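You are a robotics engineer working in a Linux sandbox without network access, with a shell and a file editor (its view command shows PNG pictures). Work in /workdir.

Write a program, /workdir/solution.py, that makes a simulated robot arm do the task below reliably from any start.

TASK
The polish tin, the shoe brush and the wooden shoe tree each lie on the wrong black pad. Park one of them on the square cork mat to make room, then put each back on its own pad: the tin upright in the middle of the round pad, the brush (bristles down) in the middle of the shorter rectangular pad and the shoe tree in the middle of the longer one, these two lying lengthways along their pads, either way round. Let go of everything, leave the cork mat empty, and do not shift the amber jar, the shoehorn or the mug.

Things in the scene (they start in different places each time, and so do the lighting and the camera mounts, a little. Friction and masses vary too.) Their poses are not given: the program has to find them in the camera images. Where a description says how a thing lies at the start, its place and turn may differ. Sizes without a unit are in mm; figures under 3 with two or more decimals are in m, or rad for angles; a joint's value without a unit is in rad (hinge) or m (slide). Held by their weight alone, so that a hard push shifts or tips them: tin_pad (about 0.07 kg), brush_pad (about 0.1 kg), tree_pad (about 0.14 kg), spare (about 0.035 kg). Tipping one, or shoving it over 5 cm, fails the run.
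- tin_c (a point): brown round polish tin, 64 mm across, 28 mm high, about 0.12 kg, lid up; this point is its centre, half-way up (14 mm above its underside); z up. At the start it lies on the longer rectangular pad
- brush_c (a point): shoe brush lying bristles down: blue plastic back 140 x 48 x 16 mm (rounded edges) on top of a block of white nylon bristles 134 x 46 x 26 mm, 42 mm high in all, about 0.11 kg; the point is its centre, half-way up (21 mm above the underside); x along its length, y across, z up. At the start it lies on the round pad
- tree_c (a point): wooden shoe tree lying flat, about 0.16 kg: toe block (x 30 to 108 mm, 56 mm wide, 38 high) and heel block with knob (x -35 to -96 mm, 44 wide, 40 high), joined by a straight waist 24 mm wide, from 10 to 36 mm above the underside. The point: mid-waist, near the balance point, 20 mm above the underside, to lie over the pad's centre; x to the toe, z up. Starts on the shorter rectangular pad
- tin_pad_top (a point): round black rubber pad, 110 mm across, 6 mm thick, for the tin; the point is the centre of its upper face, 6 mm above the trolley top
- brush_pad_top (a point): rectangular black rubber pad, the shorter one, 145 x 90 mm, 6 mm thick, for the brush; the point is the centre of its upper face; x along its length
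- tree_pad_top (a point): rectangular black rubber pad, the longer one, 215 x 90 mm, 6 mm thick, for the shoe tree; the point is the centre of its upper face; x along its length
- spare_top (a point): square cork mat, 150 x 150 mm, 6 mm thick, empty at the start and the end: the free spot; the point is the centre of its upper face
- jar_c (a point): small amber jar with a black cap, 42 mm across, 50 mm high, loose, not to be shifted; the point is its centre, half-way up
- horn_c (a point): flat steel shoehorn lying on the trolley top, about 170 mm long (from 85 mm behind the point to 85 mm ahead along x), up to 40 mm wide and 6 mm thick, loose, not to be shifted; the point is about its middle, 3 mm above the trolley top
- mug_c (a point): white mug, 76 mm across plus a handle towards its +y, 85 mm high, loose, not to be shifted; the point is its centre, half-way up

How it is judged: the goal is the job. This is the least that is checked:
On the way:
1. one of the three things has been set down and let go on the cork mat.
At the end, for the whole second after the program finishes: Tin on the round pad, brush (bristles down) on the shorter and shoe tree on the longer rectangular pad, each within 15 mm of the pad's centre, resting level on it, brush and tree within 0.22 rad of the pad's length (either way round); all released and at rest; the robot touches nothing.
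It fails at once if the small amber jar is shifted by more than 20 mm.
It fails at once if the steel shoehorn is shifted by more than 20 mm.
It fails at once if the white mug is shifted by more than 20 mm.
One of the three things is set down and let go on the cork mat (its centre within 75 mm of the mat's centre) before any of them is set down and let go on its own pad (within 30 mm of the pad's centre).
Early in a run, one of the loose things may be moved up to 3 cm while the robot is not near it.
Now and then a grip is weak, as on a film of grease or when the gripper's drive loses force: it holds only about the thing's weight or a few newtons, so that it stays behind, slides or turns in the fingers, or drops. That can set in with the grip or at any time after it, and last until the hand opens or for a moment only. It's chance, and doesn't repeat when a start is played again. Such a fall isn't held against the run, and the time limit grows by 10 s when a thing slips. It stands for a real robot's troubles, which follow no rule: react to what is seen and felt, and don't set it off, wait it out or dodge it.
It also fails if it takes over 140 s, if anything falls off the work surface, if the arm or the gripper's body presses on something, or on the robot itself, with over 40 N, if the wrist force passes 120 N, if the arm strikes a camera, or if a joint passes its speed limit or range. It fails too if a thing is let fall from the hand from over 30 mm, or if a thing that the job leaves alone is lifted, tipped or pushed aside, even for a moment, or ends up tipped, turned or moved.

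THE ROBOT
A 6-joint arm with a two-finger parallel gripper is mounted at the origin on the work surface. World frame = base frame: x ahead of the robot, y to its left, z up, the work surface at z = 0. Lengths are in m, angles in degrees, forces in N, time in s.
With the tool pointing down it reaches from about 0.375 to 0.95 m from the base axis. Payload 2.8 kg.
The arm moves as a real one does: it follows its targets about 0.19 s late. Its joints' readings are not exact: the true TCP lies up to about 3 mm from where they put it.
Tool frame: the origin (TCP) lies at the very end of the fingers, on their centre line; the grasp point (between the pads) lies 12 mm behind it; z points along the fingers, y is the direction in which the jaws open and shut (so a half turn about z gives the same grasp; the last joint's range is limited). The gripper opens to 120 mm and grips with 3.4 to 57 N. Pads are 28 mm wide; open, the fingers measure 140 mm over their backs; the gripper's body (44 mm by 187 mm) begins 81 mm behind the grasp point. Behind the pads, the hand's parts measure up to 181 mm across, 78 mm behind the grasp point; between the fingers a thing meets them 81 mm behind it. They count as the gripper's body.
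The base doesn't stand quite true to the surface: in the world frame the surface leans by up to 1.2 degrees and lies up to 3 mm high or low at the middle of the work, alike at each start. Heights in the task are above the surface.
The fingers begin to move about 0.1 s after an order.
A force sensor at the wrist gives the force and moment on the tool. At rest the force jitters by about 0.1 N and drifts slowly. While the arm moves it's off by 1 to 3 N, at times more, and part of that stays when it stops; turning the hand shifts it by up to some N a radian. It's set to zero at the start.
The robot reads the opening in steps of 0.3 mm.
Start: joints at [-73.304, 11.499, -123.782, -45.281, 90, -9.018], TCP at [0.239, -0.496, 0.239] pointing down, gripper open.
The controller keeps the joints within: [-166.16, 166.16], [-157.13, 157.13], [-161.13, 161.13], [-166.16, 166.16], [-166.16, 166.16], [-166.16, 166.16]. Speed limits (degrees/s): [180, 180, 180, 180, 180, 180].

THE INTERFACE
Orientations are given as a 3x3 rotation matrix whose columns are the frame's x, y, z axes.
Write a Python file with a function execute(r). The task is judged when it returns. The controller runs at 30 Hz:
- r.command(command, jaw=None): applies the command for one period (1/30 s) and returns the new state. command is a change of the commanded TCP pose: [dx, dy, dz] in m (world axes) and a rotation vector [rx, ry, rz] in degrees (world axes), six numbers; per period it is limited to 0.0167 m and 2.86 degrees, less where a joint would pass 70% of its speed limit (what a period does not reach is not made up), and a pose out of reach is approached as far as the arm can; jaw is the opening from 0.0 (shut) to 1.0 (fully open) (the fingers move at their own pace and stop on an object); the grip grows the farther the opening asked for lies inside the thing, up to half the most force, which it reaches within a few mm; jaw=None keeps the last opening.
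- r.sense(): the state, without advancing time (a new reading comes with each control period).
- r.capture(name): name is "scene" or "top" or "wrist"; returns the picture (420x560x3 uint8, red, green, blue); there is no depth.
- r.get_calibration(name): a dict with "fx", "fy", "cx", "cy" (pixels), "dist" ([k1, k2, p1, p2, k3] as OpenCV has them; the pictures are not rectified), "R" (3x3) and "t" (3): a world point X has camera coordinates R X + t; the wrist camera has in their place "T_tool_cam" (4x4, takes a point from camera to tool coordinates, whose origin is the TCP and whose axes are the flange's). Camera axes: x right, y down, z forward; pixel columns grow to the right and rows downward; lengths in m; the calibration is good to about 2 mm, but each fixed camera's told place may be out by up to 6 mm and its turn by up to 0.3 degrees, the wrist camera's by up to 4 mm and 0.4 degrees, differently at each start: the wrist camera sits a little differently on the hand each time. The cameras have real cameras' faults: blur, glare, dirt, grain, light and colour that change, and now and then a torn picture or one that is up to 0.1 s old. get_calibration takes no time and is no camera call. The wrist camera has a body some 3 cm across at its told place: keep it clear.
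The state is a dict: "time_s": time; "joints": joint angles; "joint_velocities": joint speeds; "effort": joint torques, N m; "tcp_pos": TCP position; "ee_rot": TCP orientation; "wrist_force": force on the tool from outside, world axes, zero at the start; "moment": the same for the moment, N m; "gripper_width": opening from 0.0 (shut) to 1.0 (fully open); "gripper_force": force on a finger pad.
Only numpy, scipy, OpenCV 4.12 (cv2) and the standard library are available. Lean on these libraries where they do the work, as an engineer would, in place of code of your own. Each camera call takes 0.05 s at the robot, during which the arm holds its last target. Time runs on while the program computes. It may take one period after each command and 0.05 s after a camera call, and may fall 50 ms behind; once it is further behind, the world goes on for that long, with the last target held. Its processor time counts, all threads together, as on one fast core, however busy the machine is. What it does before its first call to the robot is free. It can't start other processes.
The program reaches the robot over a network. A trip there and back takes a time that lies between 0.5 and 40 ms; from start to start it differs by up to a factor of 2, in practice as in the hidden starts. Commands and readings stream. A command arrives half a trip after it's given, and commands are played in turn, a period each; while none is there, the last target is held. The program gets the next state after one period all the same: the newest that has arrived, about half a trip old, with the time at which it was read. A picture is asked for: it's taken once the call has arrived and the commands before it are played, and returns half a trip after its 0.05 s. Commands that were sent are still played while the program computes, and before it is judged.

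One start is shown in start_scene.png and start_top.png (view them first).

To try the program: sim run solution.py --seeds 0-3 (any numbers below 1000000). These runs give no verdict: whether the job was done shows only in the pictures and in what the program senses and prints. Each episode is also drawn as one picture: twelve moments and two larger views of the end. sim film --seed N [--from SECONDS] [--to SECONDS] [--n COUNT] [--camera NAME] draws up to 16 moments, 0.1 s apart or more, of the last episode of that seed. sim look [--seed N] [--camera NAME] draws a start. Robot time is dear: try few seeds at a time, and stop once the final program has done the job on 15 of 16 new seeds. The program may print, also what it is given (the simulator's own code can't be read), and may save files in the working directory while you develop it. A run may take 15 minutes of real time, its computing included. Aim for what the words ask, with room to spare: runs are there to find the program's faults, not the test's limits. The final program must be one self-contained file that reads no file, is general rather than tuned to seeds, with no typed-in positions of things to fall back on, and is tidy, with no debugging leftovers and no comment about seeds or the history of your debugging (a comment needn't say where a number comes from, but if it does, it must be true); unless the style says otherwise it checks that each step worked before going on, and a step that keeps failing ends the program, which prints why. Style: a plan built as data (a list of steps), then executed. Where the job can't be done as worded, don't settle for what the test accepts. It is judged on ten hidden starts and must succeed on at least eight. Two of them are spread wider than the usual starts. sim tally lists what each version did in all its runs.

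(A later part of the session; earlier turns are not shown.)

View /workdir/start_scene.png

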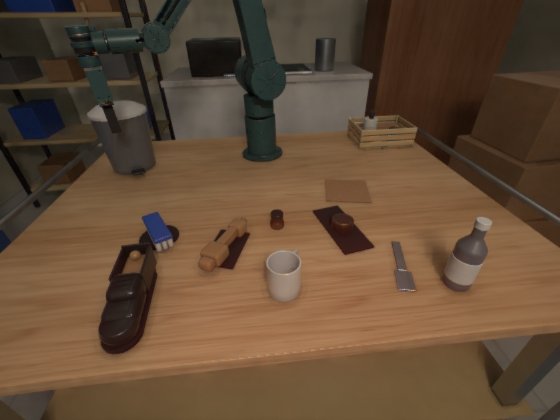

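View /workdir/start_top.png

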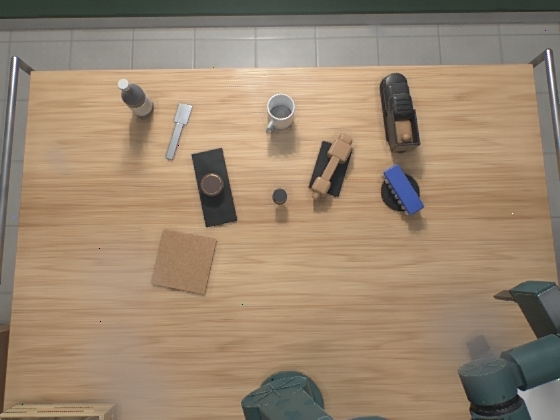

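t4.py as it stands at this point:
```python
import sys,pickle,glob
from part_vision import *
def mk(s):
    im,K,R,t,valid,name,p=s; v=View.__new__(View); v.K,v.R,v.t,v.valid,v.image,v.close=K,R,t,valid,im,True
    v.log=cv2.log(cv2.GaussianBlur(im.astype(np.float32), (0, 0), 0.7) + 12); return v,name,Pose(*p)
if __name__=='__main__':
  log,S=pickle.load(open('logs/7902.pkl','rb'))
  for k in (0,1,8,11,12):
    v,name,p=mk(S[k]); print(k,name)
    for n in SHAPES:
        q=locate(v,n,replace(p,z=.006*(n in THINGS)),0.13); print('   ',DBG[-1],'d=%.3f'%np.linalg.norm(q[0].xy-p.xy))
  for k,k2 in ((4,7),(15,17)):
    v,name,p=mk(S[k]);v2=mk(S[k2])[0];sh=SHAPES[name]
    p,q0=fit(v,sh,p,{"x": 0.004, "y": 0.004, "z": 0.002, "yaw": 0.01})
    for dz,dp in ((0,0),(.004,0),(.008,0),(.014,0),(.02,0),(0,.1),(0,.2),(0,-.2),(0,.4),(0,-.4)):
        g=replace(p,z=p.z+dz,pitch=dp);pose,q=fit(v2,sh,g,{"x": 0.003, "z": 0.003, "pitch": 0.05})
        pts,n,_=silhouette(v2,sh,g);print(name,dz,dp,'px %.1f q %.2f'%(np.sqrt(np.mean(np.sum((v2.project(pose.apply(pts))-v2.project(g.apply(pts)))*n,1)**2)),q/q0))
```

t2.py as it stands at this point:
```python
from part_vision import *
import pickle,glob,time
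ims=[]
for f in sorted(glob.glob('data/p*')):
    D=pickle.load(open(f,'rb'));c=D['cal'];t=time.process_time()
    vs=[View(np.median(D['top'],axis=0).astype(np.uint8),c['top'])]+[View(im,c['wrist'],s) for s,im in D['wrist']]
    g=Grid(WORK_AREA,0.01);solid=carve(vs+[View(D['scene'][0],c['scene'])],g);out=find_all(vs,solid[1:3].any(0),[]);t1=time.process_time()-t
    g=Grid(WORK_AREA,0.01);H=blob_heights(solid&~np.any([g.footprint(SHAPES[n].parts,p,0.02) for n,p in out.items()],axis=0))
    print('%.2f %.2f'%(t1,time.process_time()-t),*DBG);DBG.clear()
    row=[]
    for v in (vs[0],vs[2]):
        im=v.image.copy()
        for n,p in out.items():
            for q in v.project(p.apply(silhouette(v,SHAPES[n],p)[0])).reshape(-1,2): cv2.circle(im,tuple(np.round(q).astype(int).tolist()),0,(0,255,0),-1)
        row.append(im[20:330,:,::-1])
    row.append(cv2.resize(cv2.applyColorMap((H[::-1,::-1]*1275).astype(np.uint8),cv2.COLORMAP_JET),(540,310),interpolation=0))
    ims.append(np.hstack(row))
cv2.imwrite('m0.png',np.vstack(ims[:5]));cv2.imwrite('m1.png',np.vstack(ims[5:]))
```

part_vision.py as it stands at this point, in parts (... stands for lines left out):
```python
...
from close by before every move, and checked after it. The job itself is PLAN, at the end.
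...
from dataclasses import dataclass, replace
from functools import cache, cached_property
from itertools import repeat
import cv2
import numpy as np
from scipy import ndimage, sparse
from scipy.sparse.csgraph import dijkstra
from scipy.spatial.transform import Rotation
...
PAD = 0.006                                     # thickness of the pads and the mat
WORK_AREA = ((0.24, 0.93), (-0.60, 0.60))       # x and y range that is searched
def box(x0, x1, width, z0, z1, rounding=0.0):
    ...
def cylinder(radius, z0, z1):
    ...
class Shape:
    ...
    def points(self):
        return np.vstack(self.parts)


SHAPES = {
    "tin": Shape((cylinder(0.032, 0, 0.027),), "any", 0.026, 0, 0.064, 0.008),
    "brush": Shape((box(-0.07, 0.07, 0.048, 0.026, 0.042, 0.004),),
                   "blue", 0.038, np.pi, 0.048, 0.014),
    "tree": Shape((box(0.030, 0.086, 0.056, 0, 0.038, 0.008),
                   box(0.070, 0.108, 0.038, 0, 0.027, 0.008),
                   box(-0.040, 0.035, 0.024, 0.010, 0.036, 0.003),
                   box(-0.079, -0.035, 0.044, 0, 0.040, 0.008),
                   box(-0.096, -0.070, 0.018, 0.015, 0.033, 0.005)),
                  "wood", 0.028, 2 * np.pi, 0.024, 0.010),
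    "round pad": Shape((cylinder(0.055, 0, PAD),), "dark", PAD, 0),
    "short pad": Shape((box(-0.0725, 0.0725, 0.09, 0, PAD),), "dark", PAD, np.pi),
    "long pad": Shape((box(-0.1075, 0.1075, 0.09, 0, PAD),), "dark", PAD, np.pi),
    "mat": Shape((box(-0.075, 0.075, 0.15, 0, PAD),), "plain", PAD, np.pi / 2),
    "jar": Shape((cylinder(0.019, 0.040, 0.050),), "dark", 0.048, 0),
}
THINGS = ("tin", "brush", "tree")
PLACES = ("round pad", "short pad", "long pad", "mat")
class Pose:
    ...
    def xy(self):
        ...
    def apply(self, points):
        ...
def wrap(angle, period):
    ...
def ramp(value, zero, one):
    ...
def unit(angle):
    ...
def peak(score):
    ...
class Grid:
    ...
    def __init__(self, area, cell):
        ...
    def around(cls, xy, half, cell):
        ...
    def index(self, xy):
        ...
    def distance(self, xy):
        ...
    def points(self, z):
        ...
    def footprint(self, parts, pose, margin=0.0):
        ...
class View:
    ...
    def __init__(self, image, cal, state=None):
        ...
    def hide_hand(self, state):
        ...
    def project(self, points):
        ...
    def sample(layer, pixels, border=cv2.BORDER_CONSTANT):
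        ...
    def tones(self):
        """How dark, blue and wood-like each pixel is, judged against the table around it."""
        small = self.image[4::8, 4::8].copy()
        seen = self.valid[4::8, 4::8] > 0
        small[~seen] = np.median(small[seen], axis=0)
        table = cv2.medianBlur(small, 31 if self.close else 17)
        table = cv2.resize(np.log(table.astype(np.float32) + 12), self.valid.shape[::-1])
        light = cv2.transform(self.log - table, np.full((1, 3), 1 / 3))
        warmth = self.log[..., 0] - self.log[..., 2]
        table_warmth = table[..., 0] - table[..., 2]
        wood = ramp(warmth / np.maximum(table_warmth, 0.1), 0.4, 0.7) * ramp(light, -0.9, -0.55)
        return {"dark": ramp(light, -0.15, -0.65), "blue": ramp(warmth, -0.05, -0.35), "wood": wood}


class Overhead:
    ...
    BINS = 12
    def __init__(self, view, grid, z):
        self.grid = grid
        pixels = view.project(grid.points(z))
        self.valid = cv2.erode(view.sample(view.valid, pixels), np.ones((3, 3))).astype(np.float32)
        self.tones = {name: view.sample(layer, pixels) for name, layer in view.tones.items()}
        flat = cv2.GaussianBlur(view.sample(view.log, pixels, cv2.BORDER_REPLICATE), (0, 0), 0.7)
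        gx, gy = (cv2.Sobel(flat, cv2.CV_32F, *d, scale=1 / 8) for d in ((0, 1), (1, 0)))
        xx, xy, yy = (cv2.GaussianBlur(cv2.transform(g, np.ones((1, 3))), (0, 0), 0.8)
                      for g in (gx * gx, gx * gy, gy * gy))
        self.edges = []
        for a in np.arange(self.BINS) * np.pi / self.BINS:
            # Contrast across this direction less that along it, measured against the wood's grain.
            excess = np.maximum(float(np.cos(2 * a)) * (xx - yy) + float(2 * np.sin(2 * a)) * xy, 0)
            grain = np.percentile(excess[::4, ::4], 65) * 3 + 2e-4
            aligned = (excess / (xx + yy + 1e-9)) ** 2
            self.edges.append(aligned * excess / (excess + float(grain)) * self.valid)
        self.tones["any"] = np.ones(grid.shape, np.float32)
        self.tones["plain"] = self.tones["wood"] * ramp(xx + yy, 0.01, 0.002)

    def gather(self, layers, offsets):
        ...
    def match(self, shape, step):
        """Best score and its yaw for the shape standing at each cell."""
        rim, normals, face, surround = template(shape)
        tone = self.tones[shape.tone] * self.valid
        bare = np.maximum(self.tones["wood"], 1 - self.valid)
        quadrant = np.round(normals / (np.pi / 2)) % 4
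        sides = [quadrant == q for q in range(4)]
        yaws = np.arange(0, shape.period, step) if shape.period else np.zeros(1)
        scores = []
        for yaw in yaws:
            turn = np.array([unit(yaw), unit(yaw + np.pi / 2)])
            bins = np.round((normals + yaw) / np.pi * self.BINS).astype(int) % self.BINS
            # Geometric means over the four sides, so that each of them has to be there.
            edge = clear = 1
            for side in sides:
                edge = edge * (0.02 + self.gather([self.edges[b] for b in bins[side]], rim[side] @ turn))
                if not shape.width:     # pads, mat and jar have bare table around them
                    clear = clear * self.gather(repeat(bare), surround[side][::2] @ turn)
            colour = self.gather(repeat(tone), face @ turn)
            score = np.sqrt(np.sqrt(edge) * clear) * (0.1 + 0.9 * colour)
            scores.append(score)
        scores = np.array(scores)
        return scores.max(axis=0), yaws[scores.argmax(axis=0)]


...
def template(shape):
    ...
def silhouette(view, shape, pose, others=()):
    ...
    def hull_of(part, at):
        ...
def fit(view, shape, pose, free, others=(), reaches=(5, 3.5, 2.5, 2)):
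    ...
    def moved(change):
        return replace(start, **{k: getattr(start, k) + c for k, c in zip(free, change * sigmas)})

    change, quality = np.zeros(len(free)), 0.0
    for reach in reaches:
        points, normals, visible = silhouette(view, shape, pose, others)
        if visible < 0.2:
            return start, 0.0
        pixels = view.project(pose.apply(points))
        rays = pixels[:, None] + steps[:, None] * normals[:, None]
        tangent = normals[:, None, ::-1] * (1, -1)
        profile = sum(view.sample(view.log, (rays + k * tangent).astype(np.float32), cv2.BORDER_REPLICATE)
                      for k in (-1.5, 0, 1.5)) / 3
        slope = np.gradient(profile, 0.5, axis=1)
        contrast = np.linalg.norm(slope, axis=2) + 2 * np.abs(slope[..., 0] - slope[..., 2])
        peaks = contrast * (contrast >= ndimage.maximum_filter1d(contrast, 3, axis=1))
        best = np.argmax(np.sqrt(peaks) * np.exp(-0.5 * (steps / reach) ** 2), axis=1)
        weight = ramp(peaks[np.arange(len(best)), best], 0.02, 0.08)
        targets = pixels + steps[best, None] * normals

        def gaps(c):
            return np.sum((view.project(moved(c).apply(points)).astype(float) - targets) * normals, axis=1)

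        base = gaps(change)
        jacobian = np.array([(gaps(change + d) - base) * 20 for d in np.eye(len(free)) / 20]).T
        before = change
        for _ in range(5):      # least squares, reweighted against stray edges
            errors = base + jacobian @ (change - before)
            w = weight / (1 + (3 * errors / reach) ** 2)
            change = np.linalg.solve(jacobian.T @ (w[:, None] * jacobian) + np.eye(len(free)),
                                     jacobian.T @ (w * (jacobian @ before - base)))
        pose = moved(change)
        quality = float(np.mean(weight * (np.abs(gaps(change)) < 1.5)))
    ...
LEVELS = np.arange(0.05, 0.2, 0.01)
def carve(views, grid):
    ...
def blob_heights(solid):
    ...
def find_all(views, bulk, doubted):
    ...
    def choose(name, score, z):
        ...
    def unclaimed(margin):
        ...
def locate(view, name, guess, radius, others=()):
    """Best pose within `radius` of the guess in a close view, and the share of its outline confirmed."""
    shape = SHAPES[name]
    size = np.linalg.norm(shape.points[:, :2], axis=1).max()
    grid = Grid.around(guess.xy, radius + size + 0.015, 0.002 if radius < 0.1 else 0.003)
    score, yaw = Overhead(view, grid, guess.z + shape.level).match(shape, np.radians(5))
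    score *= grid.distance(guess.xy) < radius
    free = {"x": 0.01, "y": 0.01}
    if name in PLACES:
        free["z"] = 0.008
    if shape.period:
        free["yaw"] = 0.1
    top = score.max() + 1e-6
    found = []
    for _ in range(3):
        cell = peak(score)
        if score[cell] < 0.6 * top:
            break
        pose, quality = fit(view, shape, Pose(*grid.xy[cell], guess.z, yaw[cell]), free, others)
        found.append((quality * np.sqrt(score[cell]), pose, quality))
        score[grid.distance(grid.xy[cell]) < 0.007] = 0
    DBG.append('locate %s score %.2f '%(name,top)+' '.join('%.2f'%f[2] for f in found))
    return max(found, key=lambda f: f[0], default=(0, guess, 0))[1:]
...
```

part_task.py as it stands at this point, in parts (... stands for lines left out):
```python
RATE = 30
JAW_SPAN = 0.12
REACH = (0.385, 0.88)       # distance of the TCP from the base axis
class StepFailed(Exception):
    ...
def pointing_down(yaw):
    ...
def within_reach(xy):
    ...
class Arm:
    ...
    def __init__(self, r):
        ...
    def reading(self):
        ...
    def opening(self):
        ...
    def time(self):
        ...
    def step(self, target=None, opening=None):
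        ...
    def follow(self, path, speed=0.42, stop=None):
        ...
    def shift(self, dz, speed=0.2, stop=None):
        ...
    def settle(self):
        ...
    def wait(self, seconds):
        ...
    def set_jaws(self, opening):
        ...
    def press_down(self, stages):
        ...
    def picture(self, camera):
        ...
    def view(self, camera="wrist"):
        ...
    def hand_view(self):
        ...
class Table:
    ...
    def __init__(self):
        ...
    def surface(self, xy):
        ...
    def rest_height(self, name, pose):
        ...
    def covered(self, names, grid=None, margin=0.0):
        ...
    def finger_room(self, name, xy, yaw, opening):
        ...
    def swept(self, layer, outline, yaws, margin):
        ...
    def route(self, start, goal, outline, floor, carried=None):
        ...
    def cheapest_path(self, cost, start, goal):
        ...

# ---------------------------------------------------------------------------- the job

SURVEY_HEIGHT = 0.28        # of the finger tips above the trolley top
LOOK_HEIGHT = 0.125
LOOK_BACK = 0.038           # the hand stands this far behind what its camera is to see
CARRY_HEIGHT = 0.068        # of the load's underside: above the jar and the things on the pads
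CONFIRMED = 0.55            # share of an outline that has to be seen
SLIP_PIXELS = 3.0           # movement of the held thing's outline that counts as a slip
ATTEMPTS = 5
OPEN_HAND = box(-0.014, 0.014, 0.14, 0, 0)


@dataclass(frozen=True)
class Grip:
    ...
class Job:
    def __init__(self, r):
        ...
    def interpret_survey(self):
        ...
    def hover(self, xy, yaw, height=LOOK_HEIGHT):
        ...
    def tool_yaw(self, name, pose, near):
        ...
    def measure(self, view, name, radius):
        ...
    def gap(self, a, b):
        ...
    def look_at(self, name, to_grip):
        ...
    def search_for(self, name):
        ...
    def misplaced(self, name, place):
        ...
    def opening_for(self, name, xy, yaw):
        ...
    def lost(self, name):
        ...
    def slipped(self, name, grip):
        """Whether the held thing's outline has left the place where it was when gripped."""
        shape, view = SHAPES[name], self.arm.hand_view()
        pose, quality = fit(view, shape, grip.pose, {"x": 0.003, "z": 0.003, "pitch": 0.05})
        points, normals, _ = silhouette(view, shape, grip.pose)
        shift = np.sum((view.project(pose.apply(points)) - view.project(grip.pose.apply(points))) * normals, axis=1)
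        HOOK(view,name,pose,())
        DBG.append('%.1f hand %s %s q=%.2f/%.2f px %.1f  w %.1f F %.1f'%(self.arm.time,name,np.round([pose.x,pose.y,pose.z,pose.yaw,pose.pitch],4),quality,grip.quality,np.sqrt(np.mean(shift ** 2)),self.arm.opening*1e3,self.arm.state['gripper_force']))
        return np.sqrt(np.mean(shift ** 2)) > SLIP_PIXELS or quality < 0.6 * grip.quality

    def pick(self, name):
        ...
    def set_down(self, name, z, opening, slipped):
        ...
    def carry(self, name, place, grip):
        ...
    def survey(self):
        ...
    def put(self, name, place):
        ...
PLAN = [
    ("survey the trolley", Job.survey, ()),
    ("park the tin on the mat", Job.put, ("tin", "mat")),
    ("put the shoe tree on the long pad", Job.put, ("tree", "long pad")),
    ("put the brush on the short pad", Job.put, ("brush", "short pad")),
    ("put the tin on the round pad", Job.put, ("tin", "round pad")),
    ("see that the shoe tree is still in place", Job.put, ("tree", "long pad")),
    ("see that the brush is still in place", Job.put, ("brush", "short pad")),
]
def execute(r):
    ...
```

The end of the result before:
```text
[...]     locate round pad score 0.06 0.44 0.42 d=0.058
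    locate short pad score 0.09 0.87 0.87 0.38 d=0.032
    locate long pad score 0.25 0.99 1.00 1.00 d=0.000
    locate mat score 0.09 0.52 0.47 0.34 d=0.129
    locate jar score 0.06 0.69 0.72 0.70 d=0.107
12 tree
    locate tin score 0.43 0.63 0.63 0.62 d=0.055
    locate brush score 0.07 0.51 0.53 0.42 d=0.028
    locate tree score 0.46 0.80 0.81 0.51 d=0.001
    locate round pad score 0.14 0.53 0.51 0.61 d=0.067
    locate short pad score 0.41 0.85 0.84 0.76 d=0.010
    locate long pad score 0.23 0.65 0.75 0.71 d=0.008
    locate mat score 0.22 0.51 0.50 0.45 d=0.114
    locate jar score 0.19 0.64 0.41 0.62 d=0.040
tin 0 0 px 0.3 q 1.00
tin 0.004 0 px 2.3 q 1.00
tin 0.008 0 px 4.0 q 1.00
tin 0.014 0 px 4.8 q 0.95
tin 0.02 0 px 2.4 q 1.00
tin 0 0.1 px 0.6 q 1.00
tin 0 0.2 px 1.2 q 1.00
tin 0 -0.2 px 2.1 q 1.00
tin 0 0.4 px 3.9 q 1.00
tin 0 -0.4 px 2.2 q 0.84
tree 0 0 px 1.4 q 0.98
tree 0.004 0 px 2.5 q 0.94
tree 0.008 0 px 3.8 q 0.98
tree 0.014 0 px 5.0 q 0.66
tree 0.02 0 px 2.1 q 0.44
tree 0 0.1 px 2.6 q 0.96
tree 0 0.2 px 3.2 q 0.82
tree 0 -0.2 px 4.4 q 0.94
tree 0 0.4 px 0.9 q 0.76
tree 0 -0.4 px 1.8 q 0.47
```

```bash
cd /workdir; python3 - <<'E'
s=open('part_vision.py').read()
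s=s.replace('''        return {"dark": ramp(light, -0.15, -0.65), "blue": ramp(warmth, -0.05, -0.35), "wood": wood}''','''        blue = ramp(warmth, -0.05, -0.35)
        pale = np.maximum(wood, ramp(light, -0.4, -0.15) * (1 - blue))     # wood, even if overexposed
        return {"dark": ramp(light, -0.15, -0.65), "blue": blue, "wood": wood, "pale": pale}''')
s=s.replace('self.tones["wood"] * ramp(xx','self.tones["pale"] * ramp(xx').replace('np.maximum(self.tones["wood"], 1 - self.valid)','np.maximum(self.tones["pale"], 1 - self.valid)').replace('"wood", 0.028','"pale", 0.028')
a=s.index("        profile = sum(");b=s.index("        contrast = ")
s=s[:a]+'''        strips = np.array([view.sample(view.log, (rays + k * tangent).astype(np.float32), cv2.BORDER_REPLICATE)
                           for k in (-3, -1.5, 0, 1.5, 3)])
        slope = np.gradient(strips.mean(axis=0), 0.5, axis=1)
'''+s[b:]
s=s.replace('''        weight = ramp(peaks[np.arange(len(best)), best], 0.02, 0.08)
''','''        chosen = (np.arange(len(best)), best)
        lengthways = np.linalg.norm(np.diff(strips, axis=0)[(slice(None), *chosen)], axis=2).mean(axis=0) / 1.5
        weight = ramp(peaks[chosen], 0.02, 0.08) * ramp(peaks[chosen] / (lengthways + 1e-4), 2, 4)
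''')
s=s.replace("np.abs(gaps(change)) < 1.5","np.abs(gaps(change)) < 1.25")
open('part_vision.py','w').write(s)
E
python3 t4.py; python3 t2.py
```

```text
0 mat
    locate tin score 0.23 0.21 0.12 0.30 d=0.103
    locate brush score 0.04 0.51 0.38 0.38 d=0.046
    locate tree score 0.29 0.35 0.38 0.41 d=0.127
    locate round pad score 0.04 0.25 0.11 0.32 d=0.045
    locate short pad score 0.06 0.14 0.23 0.15 d=0.102
    locate long pad score 0.10 0.31 0.35 0.44 d=0.126
    locate mat score 0.56 0.81 0.81 0.74 d=0.001
    locate jar score 0.09 0.24 0.33 0.22 d=0.115
1 tin
    locate tin score 0.90 0.89 0.48 0.48 d=0.001
    locate brush score 0.05 0.31 0.24 0.34 d=0.094
    locate tree score 0.33 0.44 0.38 0.35 d=0.066
    locate round pad score 0.21 0.26 0.33 0.28 d=0.077
    locate short pad score 0.33 0.89 0.85 0.85 d=0.043
    locate long pad score 0.87 0.99 0.99 0.99 d=0.007
    locate mat score 0.14 0.35 0.23 0.40 d=0.130
    locate jar score 0.17 0.43 0.40 d=0.107
8 tin
    locate tin score 0.78 1.00 0.52 0.51 d=0.000
    locate brush score 0.05 0.53 0.45 0.54 d=0.046
    locate tree score 0.30 0.25 0.31 0.31 d=0.128
    locate round pad score 0.16 0.42 0.33 0.43 d=0.033
    locate short pad score 0.11 0.40 0.36 0.27 d=0.037
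    locate long pad score 0.10 0.31 0.21 0.40 d=0.111
    locate mat score 0.46 0.83 0.56 0.52 d=0.004
    locate jar score 0.33 0.34 d=0.007
11 long pad
    locate tin score 0.29 0.24 0.23 0.30 d=0.130
    locate brush score 0.06 0.22 0.40 0.37 d=0.108
    locate tree score 0.23 0.14 0.28 0.23 d=0.123
    locate round pad score 0.14 0.32 0.27 0.37 d=0.069
    locate short pad score 0.19 0.83 0.83 0.81 d=0.035
    locate long pad score 0.91 0.99 0.99 0.89 d=0.000
    locate mat score 0.10 0.48 0.25 0.39 d=0.127
    locate jar score 0.16 0.52 0.29 d=0.108
12 tree
    locate tin score 0.43 0.33 0.35 0.44 d=0.059
    locate brush score 0.07 0.44 0.38 0.25 d=0.025
    locate tree score 0.46 0.64 0.69 0.38 d=0.001
    locate round pad score 0.17 0.30 0.25 0.24 d=0.027
    locate short pad score 0.45 0.78 0.79 0.78 d=0.010
    locate long pad score 0.26 0.61 0.60 0.61 d=0.007
    locate mat score 0.23 0.36 0.36 0.57 d=0.070
    locate jar score 0.19 0.45 0.17 0.17 d=0.039
tin 0 0 px 0.4 q 1.00
tin 0.004 0 px 2.4 q 1.00
tin 0.008 0 px 4.0 q 1.00
tin 0.014 0 px 4.8 q 0.80
tin 0.02 0 px 2.4 q 1.00
tin 0 0.1 px 0.6 q 1.00
tin 0 0.2 px 1.2 q 1.00
tin 0 -0.2 px 2.1 q 1.00
tin 0 0.4 px 3.9 q 1.00
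tin 0 -0.4 px 2.3 q 0.79
tree 0 0 px 1.4 q 1.02
tree 0.004 0 px 2.6 q 1.00
tree 0.008 0 px 4.0 q 0.97
tree 0.014 0 px 5.0 q 0.68
tree 0.02 0 px 3.2 q 0.29
tree 0 0.1 px 2.7 q 1.01
tree 0 0.2 px 3.0 q 0.67
tree 0 -0.2 px 4.4 q 0.86
tree 0 0.4 px 1.3 q 0.58
tree 0 -0.4 px 1.5 q 0.26
1.54 1.55 brush 0.703/0.081 round pad 0.150/0.000 long pad 0.561/0.077 tin 0.621/0.000 short pad 0.077/0.051 tree 0.239/0.000 jar 0.470/0.295 mat 0.546/0.211
1.63 1.63 brush 0.555/0.099 round pad 0.185/0.000 long pad 0.596/0.154 tin 0.739/0.000 short pad 0.148/0.090 tree 0.380/0.000 jar 0.442/0.197 mat 0.467/0.202
1.50 1.50 brush 0.462/0.085 round pad 0.179/0.000 long pad 0.498/0.096 tin 0.662/0.000 short pad 0.137/0.063 tree 0.385/0.000 jar 0.466/0.316 mat 0.474/0.240
1.50 1.51 brush 0.651/0.077 round pad 0.198/0.000 long pad 0.529/0.083 tin 0.613/0.000 short pad 0.121/0.043 tree 0.361/0.000 jar 0.512/0.191 mat 0.402/0.181
1.44 1.45 brush 0.658/0.081 round pad 0.206/0.000 long pad 0.614/0.077 tin 0.661/0.000 short pad 0.113/0.051 tree 0.367/0.000 jar 0.477/0.322 mat 0.356/0.235
1.51 1.51 brush 0.671/0.106 round pad 0.157/0.000 long pad 0.422/0.116 tin 0.561/0.000 short pad 0.123/0.050 tree 0.370/0.000 jar 0.402/0.165 mat 0.460/0.298
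1.49 1.49 brush 0.636/0.080 round pad 0.172/0.000 long pad 0.461/0.101 tin 0.651/0.000 short pad 0.137/0.066 tree 0.354/0.000 jar 0.479/0.264 mat 0.445/0.187
1.66 1.67 brush 0.521/0.089 round pad 0.265/0.000 long pad 0.629/0.085 tin 0.736/0.000 short pad 0.112/0.053 tree 0.371/0.000 jar 0.484/0.338 mat 0.586/0.198
2.03 2.04 brush 0.638/0.076 round pad 0.162/0.000 long pad 0.482/0.094 tin 0.642/0.000 short pad 0.116/0.047 tree 0.385/0.000 jar 0.318/0.201 mat 0.305/0.211
```

```bash
cd /workdir; python3 - <<'E'
s=open('part_vision.py').read()
s=s.replace("found.append((quality * np.sqrt(score[cell]), pose, quality))","found.append((quality * np.sqrt(score[cell]), pose, np.sqrt(quality * score[cell])))")
s=s.replace("and the share of its outline confirmed.\"\"\"\n    shape = SHAPES","and how sure it is (0 to 1).\"\"\"\n    shape = SHAPES")
open('part_vision.py','w').write(s)
s=open('part_task.py').read()
s=s.replace("CONFIRMED = 0.55            # share of an outline that has to be seen","CONFIRMED = 0.42            # least sureness with which a match is believed")
s=s.replace("quality < 0.6 * grip.quality","quality < 0.65 * grip.quality")
open('part_task.py','w').write(s)
E
rm logs/*; cat part_vision.py part_task.py part_dev.py > dev.py; time sim run dev.py --seeds 0,4,11,30; grep -h -E "hand|touch" logs/*.txt
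```

```text
seed 0: ran (91.79 s, 1.74 s of it while the program computed)
  peaks (forces smoothed over 0.04 s; joint_speed as a share of its limit): {'wrist_N': 12.15, 'joint_speed': 0.42}
  printed:
    TAG 7902
    >>>   6.5 s  survey the trolley: done
    tin on mat off [ 2.2 -2.7] turn 0.000
    >>>  24.8 s  park the tin on the mat: done
    tree on long pad off [1.1 0.7] turn 0.001
    >>>  43.8 s  put the shoe tree on the long pad: done
    brush on short pad off [ 0.2 -2.1] turn 0.004
    >>>  65.5 s  put the brush on the short pad: done
    tin on round pad off [0.1 0.8] turn 0.000
    >>>  85.1 s  put the tin on the round pad: done
    tree on long pad off [0.9 0.6] turn 0.003
    >>>  86.8 s  see that the shoe tree is still in place: done
    brush on short pad off [ 0.3 -2. ] turn 0.003
    >>>  90.1 s  see that the brush is still in place: done
seed 4: ran (84.63 s, 1.32 s of it while the program computed)
  peaks (forces smoothed over 0.04 s; joint_speed as a share of its limit): {'wrist_N': 20.33, 'joint_speed': 0.45}
  printed:
    TAG 31630
    >>>   6.4 s  survey the trolley: done
    tin on mat off [2.5 1.8] turn 0.000
    >>>  24.5 s  park the tin on the mat: done
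    tree on long pad off [ 1.  -0.6] turn 0.001
    >>>  41.6 s  put the shoe tree on the long pad: done
    brush on short pad off [ 1.3 -0.5] turn 0.001
    >>>  60.2 s  put the brush on the short pad: done
    tin on round pad off [-0.3  1.4] turn 0.000
    >>>  77.8 s  put the tin on the round pad: done
    tree on long pad off [ 0.9 -0.7] turn 0.002
    >>>  80.9 s  see that the shoe tree is still in place: done
    brush on short pad off [ 1.5 -0.6] turn 0.000
    >>>  83.0 s  see that the brush is still in place: done
seed 11: ran (88.91 s, 1.55 s of it while the program computed)
  peaks (forces smoothed over 0.04 s; joint_speed as a share of its limit): {'wrist_N': 15.7, 'joint_speed': 0.43}
  printed:
    TAG 29891
    >>>   6.5 s  survey the trolley: done
    tin on mat off [-0.5 -3.5] turn 0.000
    >>>  26.7 s  park the tin on the mat: done
    tree on long pad off [ 0.5 -2.5] turn 0.005
    >>>  45.9 s  put the shoe tree on the long pad: done
    brush on short pad off [0.4 0.1] turn 0.003
    >>>  65.9 s  put the brush on the short pad: done
    tin on round pad off [ 0.8 -1.3] turn 0.000
    >>>  82.8 s  put the tin on the round pad: done
    tree on long pad off [ 0.6 -2.3] turn 0.006
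    >>>  84.7 s  see that the shoe tree is still in place: done
    brush on short pad off [0.1 0. ] turn 0.002
    >>>  87.2 s  see that the brush is still in place: done
seed 30: ran (86.04 s, 1.61 s of it while the program computed)
  peaks (forces smoothed over 0.04 s; joint_speed as a share of its limit): {'wrist_N': 13.68, 'joint_speed': 0.29}
  printed:
    TAG 3251
    >>>   6.3 s  survey the trolley: done
    tin on mat off [ 0.7 -1.1] turn 0.000
    >>>  25.8 s  park the tin on the mat: done
    tree on long pad off [0.2 0.9] turn 0.006
    >>>  43.3 s  put the shoe tree on the long pad: done
    brush on short pad off [ 0.7 -0.6] turn 0.001
    >>>  61.0 s  put the brush on the short pad: done
    tin on round pad off [0.6 2. ] turn 0.000
    >>>  80.3 s  put the tin on the round pad: done
    tree on long pad off [0.3 0.8] turn 0.004
    >>>  82.0 s  see that the shoe tree is still in place: done
    brush on short pad off [ 1.  -0.6] turn 0.001
    >>>  84.3 s  see that the brush is still in place: done
seed 0 drawn, picture: /workdir/pics/film_21_0.png
seed 4 drawn, picture: /workdir/pics/film_21_4.png
seed 11 drawn, picture: /workdir/pics/film_21_11.png
seed 30 drawn, picture: /workdir/pics/film_21_30.png
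4 run
18.2 hand tin [-0.0028 -0.0015 -0.009   0.      0.01  ] q=1.00/1.00 px 0.1  w 62.2 F 28.5
19.2 hand tin [-0.0027 -0.0015 -0.0088  0.      0.0003] q=1.00/1.00 px 0.1  w 62.2 F 28.5
22.3 hand tin [-0.0033 -0.0015 -0.0099  0.      0.0034] q=1.00/1.00 px 0.3  w 62.2 F 28.5
touch True dz 2.3 F [-0.8219  1.8525  4.1784]
37.9 hand tree [-0.0006 -0.0006 -0.0053  6.2811  0.0076] q=0.90/0.90 px 0.1  w 23.9 F 28.4
38.8 hand tree [ 0.0002 -0.0006 -0.0088  6.2811 -0.0349] q=0.75/0.90 px 0.3  w 23.9 F 28.4
41.4 hand tree [-0.0008 -0.0006 -0.0073  6.2811 -0.0053] q=0.92/0.90 px 0.5  w 23.9 F 28.4
touch True dz 0.0 F [-3.6826  0.7627  6.8908]
56.3 hand brush [-0.0007 -0.0006 -0.01    3.1376 -0.0097] q=0.99/1.00 px 0.2  w 47.5 F 28.5
57.2 hand brush [ 0.     -0.0006 -0.0108  3.1376  0.0067] q=1.00/1.00 px 0.4  w 47.5 F 28.5
61.2 hand brush [-0.0002 -0.0006 -0.0101  3.1376  0.0133] q=0.97/1.00 px 0.4  w 47.5 F 28.5
touch True dz -0.6 F [-2.25   -2.4119  5.7031]
75.6 hand tin [-0.0023 -0.0016 -0.01   -0.0003 -0.0044] q=0.97/0.94 px 0.0  w 62.5 F 28.5
76.5 hand tin [-0.0025 -0.0016 -0.0102 -0.0003 -0.0036] q=1.00/0.94 px 0.1  w 62.5 F 28.5
78.4 hand tin [-0.0019 -0.0016 -0.0096 -0.0003 -0.0103] q=1.00/0.94 px 0.3  w 62.5 F 28.5
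touch True dz 1.7 F [-2.5862  1.4886  4.3634]
15.9 hand tin [-0.0018 -0.0003 -0.0078  0.0002 -0.0037] q=1.00/1.00 px 0.1  w 62.2 F 28.5
16.8 hand tin [-0.0017 -0.0003 -0.0078  0.0002 -0.0083] q=0.96/1.00 px 0.1  w 62.2 F 28.5
19.9 hand tin [-0.0026 -0.0003 -0.0093  0.0002 -0.0047] q=1.00/1.00 px 0.5  w 62.2 F 28.5
touch True dz -0.1 F [-0.177  -0.0613  4.7227]
34.0 hand tree [-0.     -0.     -0.0043  6.2879  0.0168] q=0.87/0.84 px 0.2  w 23.9 F 28.4
34.9 hand tree [ 0.0008 -0.     -0.0093  6.2879 -0.0395] q=0.79/0.84 px 0.7  w 23.9 F 28.4
37.0 hand tree [ 0.0004 -0.     -0.0086  6.2879 -0.0231] q=0.88/0.84 px 0.8  w 23.9 F 28.4
touch True dz -0.8 F [-2.7431  5.6755 10.3614]
51.0 hand brush [-0.002   0.0003 -0.0091  3.1411 -0.0206] q=0.93/0.89 px 0.2  w 47.5 F 17.1
52.0 hand brush [-0.0017  0.0003 -0.011   3.1411 -0.0078] q=0.91/0.89 px 0.0  w 47.5 F 17.1
55.2 hand brush [-0.0022  0.0003 -0.013   3.1411 -0.016 ] q=0.83/0.89 px 0.6  w 47.5 F 17.1
touch True dz -6.3 F [-0.5639  0.6274  5.9165]
70.1 hand tin [-0.0021 -0.0004 -0.0081 -0.0001 -0.008 ] q=0.97/0.88 px 0.0  w 62.2 F 28.5
71.0 hand tin [-0.0025 -0.0004 -0.0086 -0.0001  0.007 ] q=1.00/0.88 px 0.1  w 62.2 F 28.5
73.3 hand tin [-0.0017 -0.0004 -0.0079 -0.0001 -0.0059] q=1.00/0.88 px 0.4  w 62.2 F 28.5
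touch True dz -0.1 F [-2.9136 -3.6376  7.8868]
17.3 hand tin [-0.0029 -0.0007 -0.0093 -0.0002  0.0024] q=0.94/0.97 px 0.1  w 62.2 F 28.5
18.3 hand tin [-0.0028 -0.0007 -0.0094 -0.0002 -0.0016] q=0.96/0.97 px 0.3  w 62.2 F 28.5
21.3 hand tin [-0.0035 -0.0007 -0.0104 -0.0002 -0.0001] q=1.00/0.97 px 0.4  w 62.2 F 28.5
touch True dz 0.5 F [-0.8993  0.6885  5.4859]
35.4 hand tree [ 0.0003  0.0001 -0.0075 -0.0026 -0.0489] q=0.85/0.78 px 0.5  w 23.9 F 28.4
36.4 hand tree [ 0.0005  0.0001 -0.0085 -0.0026 -0.0586] q=0.82/0.78 px 0.6  w 23.9 F 28.4
38.6 hand tree [-0.0009  0.0001 -0.007  -0.0026 -0.0123] q=0.82/0.78 px 1.2  w 23.9 F 28.4
touch True dz -2.3 F [-3.916  -0.7332  6.5754]
52.8 hand brush [-0.0017 -0.0001 -0.0104  0.001   0.023 ] q=1.00/0.97 px 0.1  w 47.5 F 28.5
53.7 hand brush [-0.0017 -0.0001 -0.0102  0.001   0.0224] q=0.99/0.97 px 0.1  w 47.5 F 28.5
56.4 hand brush [-0.0004 -0.0001 -0.0098  0.001   0.0023] q=0.96/0.97 px 0.7  w 47.5 F 28.5
touch True dz 0.1 F [-0.5631 -0.065  -0.1335]
71.2 hand tin [-0.0024 -0.0005 -0.0085 -0.0004 -0.0002] q=0.99/1.00 px 0.2  w 62.2 F 28.5
72.1 hand tin [-0.0028 -0.0005 -0.0091 -0.0004 -0.0023] q=1.00/1.00 px 0.1  w 62.2 F 28.5
75.9 hand tin [-0.0021 -0.0005 -0.0082 -0.0004  0.0092] q=0.99/1.00 px 0.4  w 62.2 F 28.5
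touch True dz 1.3 F [-0.6554 -1.1245  1.8812]
16.8 hand tin [-0.0017 -0.0013 -0.0081  0.0002 -0.0045] q=0.98/0.98 px 0.2  w 62.5 F 28.5
17.8 hand tin [-0.0018 -0.0013 -0.0087  0.0002 -0.0081] q=1.00/0.98 px 0.3  w 62.5 F 28.5
20.2 hand tin [-0.0025 -0.0013 -0.0098  0.0002 -0.0023] q=1.00/0.98 px 0.4  w 62.5 F 28.5
touch True dz -0.7 F [-2.261  -0.0549  3.6709]
34.9 hand tree [ 0.0005 -0.0008 -0.0073  0.0005 -0.0171] q=0.92/0.89 px 0.4  w 23.9 F 28.4
35.8 hand tree [ 0.0007 -0.0008 -0.0102  0.0005 -0.0387] q=0.83/0.89 px 0.5  w 23.9 F 28.5
39.1 hand tree [ 0.0006 -0.0008 -0.0089  0.0005 -0.0228] q=0.87/0.89 px 0.5  w 23.9 F 28.5
touch True dz -1.7 F [-4.1151 -1.0395  5.673 ]
55.0 hand brush [-0.0018 -0.0016 -0.012   3.144  -0.0067] q=0.97/0.95 px 0.0  w 47.8 F 28.5
56.0 hand brush [-0.0017 -0.0016 -0.0119  3.144  -0.0068] q=0.95/0.95 px 0.0  w 47.8 F 28.5
60.8 hand brush [-0.0007 -0.0016 -0.0103  3.144   0.0179] q=0.88/0.95 px 0.7  w 47.8 F 28.5
touch True dz -0.9 F [-0.9178  2.4894  4.1191]
76.3 hand tin [-0.0023 -0.0016 -0.0105 -0.0004 -0.0076] q=0.98/0.96 px 0.0  w 62.5 F 28.5
77.3 hand tin [-0.0027 -0.0016 -0.0111 -0.0004 -0.0008] q=0.98/0.96 px 0.2  w 62.5 F 28.5
80.8 hand tin [-0.002  -0.0016 -0.0105 -0.0004 -0.0087] q=1.00/0.96 px 0.3  w 62.5 F 28.5
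touch True dz 2.8 F [-2.9072 -2.8246  5.1345]

real	3m50.962s
user	0m0.064s
sys	0m0.025s
```

View /workdir/pics/film_21_30.png

```bash
cd /workdir; grep -h -E "^[0-9.]+ (mat|jar|tin|tree|brush|.* pad) \[" logs/*.txt | sed -E 's/^[0-9.]+ ([a-z ]+) \[.*q=(.*)/\1:\2/' | sort | awk -F: '{a[$1]=a[$1]" "$2} END{for(k in a)print k,a[k]}'; cat logs/31630.txt | sed -n 1,200p | grep -v locate
```

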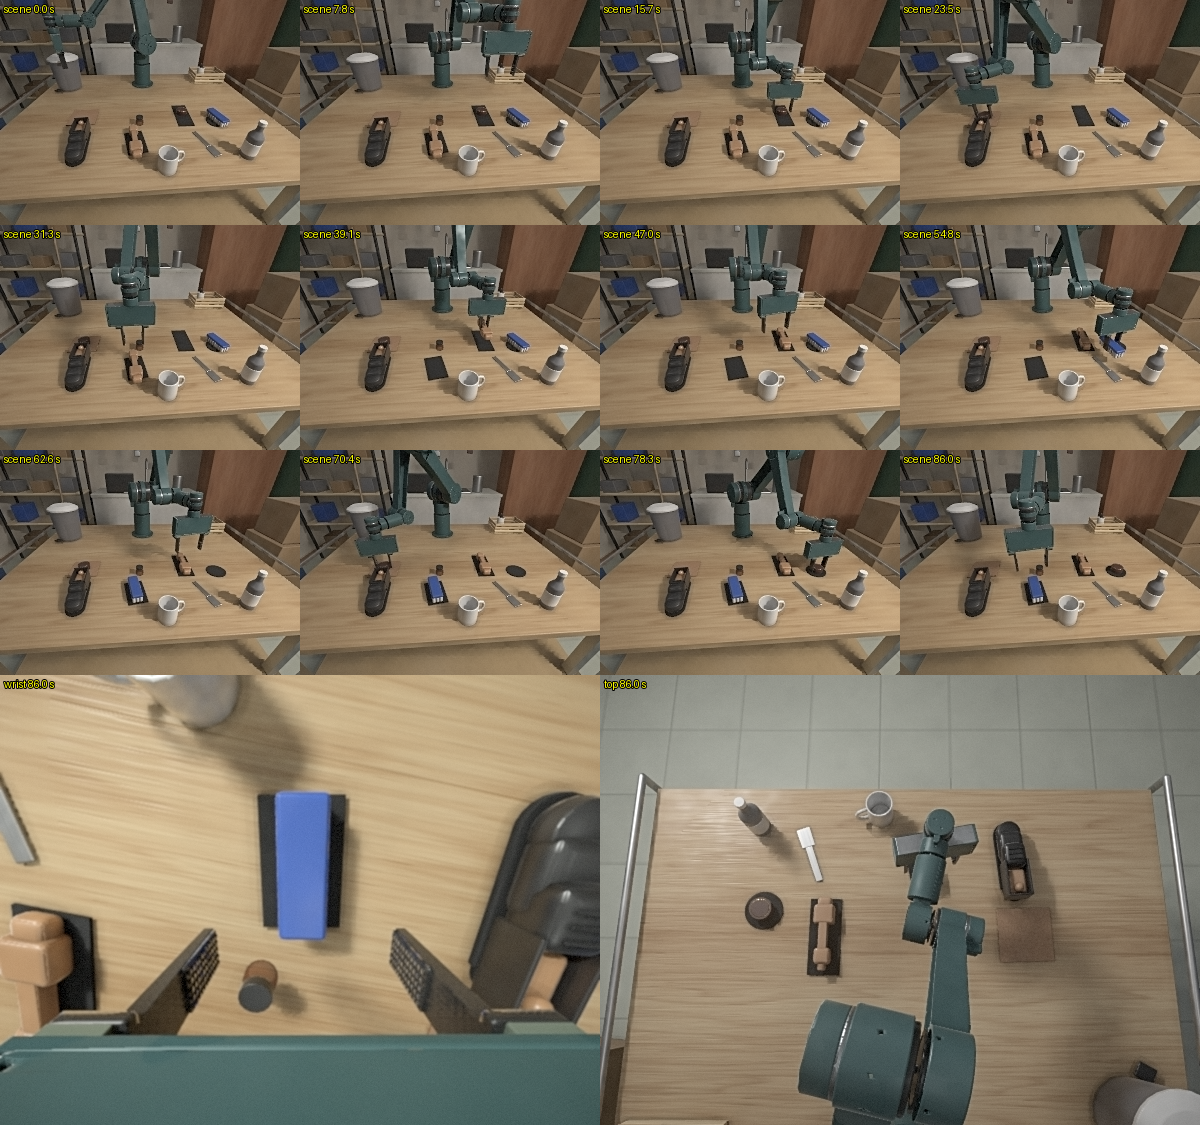

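```text
jar  0.34 0.42 0.43 0.45 0.49 0.53 0.56 0.60 0.62 0.64 0.66 0.73 0.82 0.85 0.86
tin  0.66 0.86 0.86 0.88 0.88 0.89 0.90 0.90 0.90 0.90 0.91 0.91 0.91 0.91 0.92 0.92 0.92 0.93 0.95 0.95 0.96 0.96 0.96 0.96 0.96 0.96 0.96 0.96 0.97 0.97 0.97 0.98
short pad  0.57 0.60 0.62 0.65 0.66 0.67 0.67 0.67 0.67 0.70 0.71 0.71 0.94 0.96 0.97 0.98
long pad  0.79 0.80 0.81 0.81 0.81 0.82 0.83 0.84 0.93 0.95 0.96 0.97 0.97 0.97 0.98 0.98
mat  0.57 0.61 0.64 0.64 0.64 0.65 0.66 0.70 0.70 0.72 0.73 0.75
tree  0.65 0.67 0.67 0.68 0.69 0.69 0.70 0.70 0.70 0.71 0.71 0.71 0.72 0.72 0.73 0.73 0.74 0.74 0.74 0.75 0.75 0.75 0.76 0.76 0.78
brush  0.86 0.92 0.92 0.92 0.92 0.92 0.93 0.93 0.93 0.93 0.93 0.93 0.93 0.93 0.94 0.94 0.94 0.94 0.94 0.94 0.95 0.95 0.95 0.95
round pad  0.43 0.44 0.45 0.52 0.97 0.97 0.97 0.97 0.97 0.98 0.98 0.98
brush 0.557/0.074
round pad 0.247/0.000
long pad 0.812/0.085
tin 0.848/0.000
short pad 0.119/0.058
tree 0.352/0.000
jar 0.546/0.179
mat 0.488/0.204
>>>   6.4 s  survey the trolley: done
8.6 mat [ 0.6381  0.1324 -0.0069  1.4893] q=0.73
8.6 jar [ 0.572  -0.0131 -0.006   0.    ] q=0.53
11.1 tin [ 0.3709 -0.3094  0.0013  0.    ] q=0.98
11.1 long pad [ 0.3775 -0.3112 -0.0009 -0.005 ] q=0.96
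11.1 tin [ 0.3717 -0.3091  0.005   0.    ] q=0.97
15.0 grip Grip(pose=Pose(x=np.float64(-0.0018574150409898127), y=np.float64(-0.00026365859127271), z=np.float64(-0.007719197225863874), yaw=np.float64(0.00018886898120021097), pitch=0.0), quality=1.0, height=np.float64(0.00770773817719106)) w 62.2
15.9 hand tin [-0.0018 -0.0003 -0.0078  0.0002 -0.0037] q=1.00/1.00 px 0.1  w 62.2 F 28.5
16.8 hand tin [-0.0017 -0.0003 -0.0078  0.0002 -0.0083] q=0.96/1.00 px 0.1  w 62.2 F 28.5
19.9 hand tin [-0.0026 -0.0003 -0.0093  0.0002 -0.0047] q=1.00/1.00 px 0.5  w 62.2 F 28.5
touch True dz -0.1 F [-0.177  -0.0613  4.7227]
24.5 tin [ 0.6408  0.1311 -0.0006  0.    ] q=0.92
24.5 mat [ 0.6382  0.1293 -0.0074  1.4844] q=0.64
24.5 tin [ 0.6406  0.1312 -0.001   0.    ] q=0.92
24.5 jar [ 0.5726 -0.0124 -0.0052  0.    ] q=0.56
tin on mat off [2.5 1.8] turn 0.000
>>>  24.5 s  park the tin on the mat: done
27.0 long pad [ 0.3775 -0.3113 -0.0009 -0.0051] q=0.98
29.1 tree [ 0.5305 -0.1328  0.0021  5.9098] q=0.71
29.1 short pad [ 0.5298 -0.1393 -0.0047  2.9215] q=0.60
29.1 tree [ 0.5305 -0.1328  0.0018  5.9099] q=0.69
29.1 jar [ 0.5698 -0.0127 -0.0055  0.    ] q=0.62
33.1 grip Grip(pose=Pose(x=np.float64(0.00013669284533988414), y=np.float64(-1.7336657578690723e-05), z=np.float64(-0.005158766296943854), yaw=np.float64(6.287880561376815), pitch=0.0), quality=0.8371424674987793, height=np.float64(0.009720990780053847)) w 23.9
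34.0 hand tree [-0.     -0.     -0.0043  6.2879  0.0168] q=0.87/0.84 px 0.2  w 23.9 F 28.4
34.9 hand tree [ 0.0008 -0.     -0.0093  6.2879 -0.0395] q=0.79/0.84 px 0.7  w 23.9 F 28.4
37.0 hand tree [ 0.0004 -0.     -0.0086  6.2879 -0.0231] q=0.88/0.84 px 0.8  w 23.9 F 28.4
touch True dz -0.8 F [-2.7431  5.6755 10.3614]
41.6 tree [ 0.3779 -0.3118  0.0046 -0.0067] q=0.78
41.6 long pad [ 0.377  -0.3112 -0.0021 -0.0058] q=0.84
41.6 tree [ 0.378  -0.3118  0.0037 -0.0063] q=0.76
tree on long pad off [ 1.  -0.6] turn 0.001
>>>  41.6 s  put the shoe tree on the long pad: done
43.6 short pad [ 0.5297 -0.1389 -0.0041  2.9246] q=0.96
43.6 jar [ 0.5697 -0.012  -0.0055  0.    ] q=0.64
46.4 brush [ 0.4119  0.4214 -0.0024  2.8565] q=0.86
46.4 round pad [ 0.4113  0.4257 -0.0145  0.    ] q=0.43
46.4 brush [ 0.4124  0.4216 -0.008   2.8568] q=0.93
50.2 grip Grip(pose=Pose(x=np.float64(-0.00142137500376906), y=np.float64(0.00026010905066400713), z=np.float64(-0.011169855993073768), yaw=np.float64(3.1411109266991013), pitch=0.0), quality=0.8939393758773804, height=np.float64(0.013572948377093897)) w 47.2
51.0 hand brush [-0.002   0.0003 -0.0091  3.1411 -0.0206] q=0.93/0.89 px 0.2  w 47.5 F 17.1
52.0 hand brush [-0.0017  0.0003 -0.011   3.1411 -0.0078] q=0.91/0.89 px 0.0  w 47.5 F 17.1
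55.2 hand brush [-0.0022  0.0003 -0.013   3.1411 -0.016 ] q=0.83/0.89 px 0.6  w 47.5 F 17.1
touch True dz -6.3 F [-0.5639  0.6274  5.9165]
60.2 brush [ 0.5302 -0.1496  0.0021  2.9224] q=0.93
60.2 short pad [ 0.5289 -0.1491 -0.0053  2.9202] q=0.67
60.2 brush [ 0.5302 -0.1496  0.0017  2.9211] q=0.93
60.2 jar [ 0.5698 -0.0114 -0.0062  0.    ] q=0.66
brush on short pad off [ 1.3 -0.5] turn 0.001
>>>  60.2 s  put the brush on the short pad: done
63.1 round pad [ 0.4114  0.4258 -0.014   0.    ] q=0.98
65.2 tin [ 0.6401  0.1315 -0.002   0.    ] q=0.92
65.2 mat [ 0.6376  0.1298 -0.0066  1.4867] q=0.61
65.2 tin [ 0.6403  0.1315 -0.0015  0.    ] q=0.91
65.2 jar [ 0.5718 -0.0126 -0.0058  0.    ] q=0.34
69.2 grip Grip(pose=Pose(x=np.float64(-0.0021774300966592324), y=np.float64(-0.000375051490240789), z=np.float64(-0.008123947728375967), yaw=np.float64(-0.00010275407766806343), pitch=0.0), quality=0.8778491616249084, height=np.float64(0.0076732994202062844)) w 62.2
70.1 hand tin [-0.0021 -0.0004 -0.0081 -0.0001 -0.008 ] q=0.97/0.88 px 0.0  w 62.2 F 28.5
71.0 hand tin [-0.0025 -0.0004 -0.0086 -0.0001  0.007 ] q=1.00/0.88 px 0.1  w 62.2 F 28.5
73.3 hand tin [-0.0017 -0.0004 -0.0079 -0.0001 -0.0059] q=1.00/0.88 px 0.4  w 62.2 F 28.5
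touch True dz -0.1 F [-2.9136 -3.6376  7.8868]
77.8 tin [ 0.4113  0.4276 -0.0074  0.    ] q=0.96
77.8 round pad [ 0.4113  0.4261 -0.0147  0.    ] q=0.97
77.8 tin [ 0.4111  0.4275 -0.0082  0.    ] q=0.96
tin on round pad off [-0.3  1.4] turn 0.000
>>>  77.8 s  put the tin on the round pad: done
80.9 tree [ 0.378  -0.3118  0.0033 -0.007 ] q=0.71
80.9 long pad [ 0.3771 -0.3112 -0.002  -0.0049] q=0.83
80.9 tree [ 0.378  -0.3118  0.0033 -0.0071] q=0.73
tree on long pad off [ 0.9 -0.7] turn 0.002
>>>  80.9 s  see that the shoe tree is still in place: done
83.0 brush [ 0.5297 -0.15    0.002   2.9201] q=0.93
83.0 short pad [ 0.5282 -0.1494 -0.0054  2.9202] q=0.67
83.0 brush [ 0.5297 -0.15    0.0019  2.9206] q=0.93
83.0 jar [ 0.5694 -0.0118 -0.0059  0.    ] q=0.60
brush on short pad off [ 1.5 -0.6] turn 0.000
>>>  83.0 s  see that the brush is still in place: done
```

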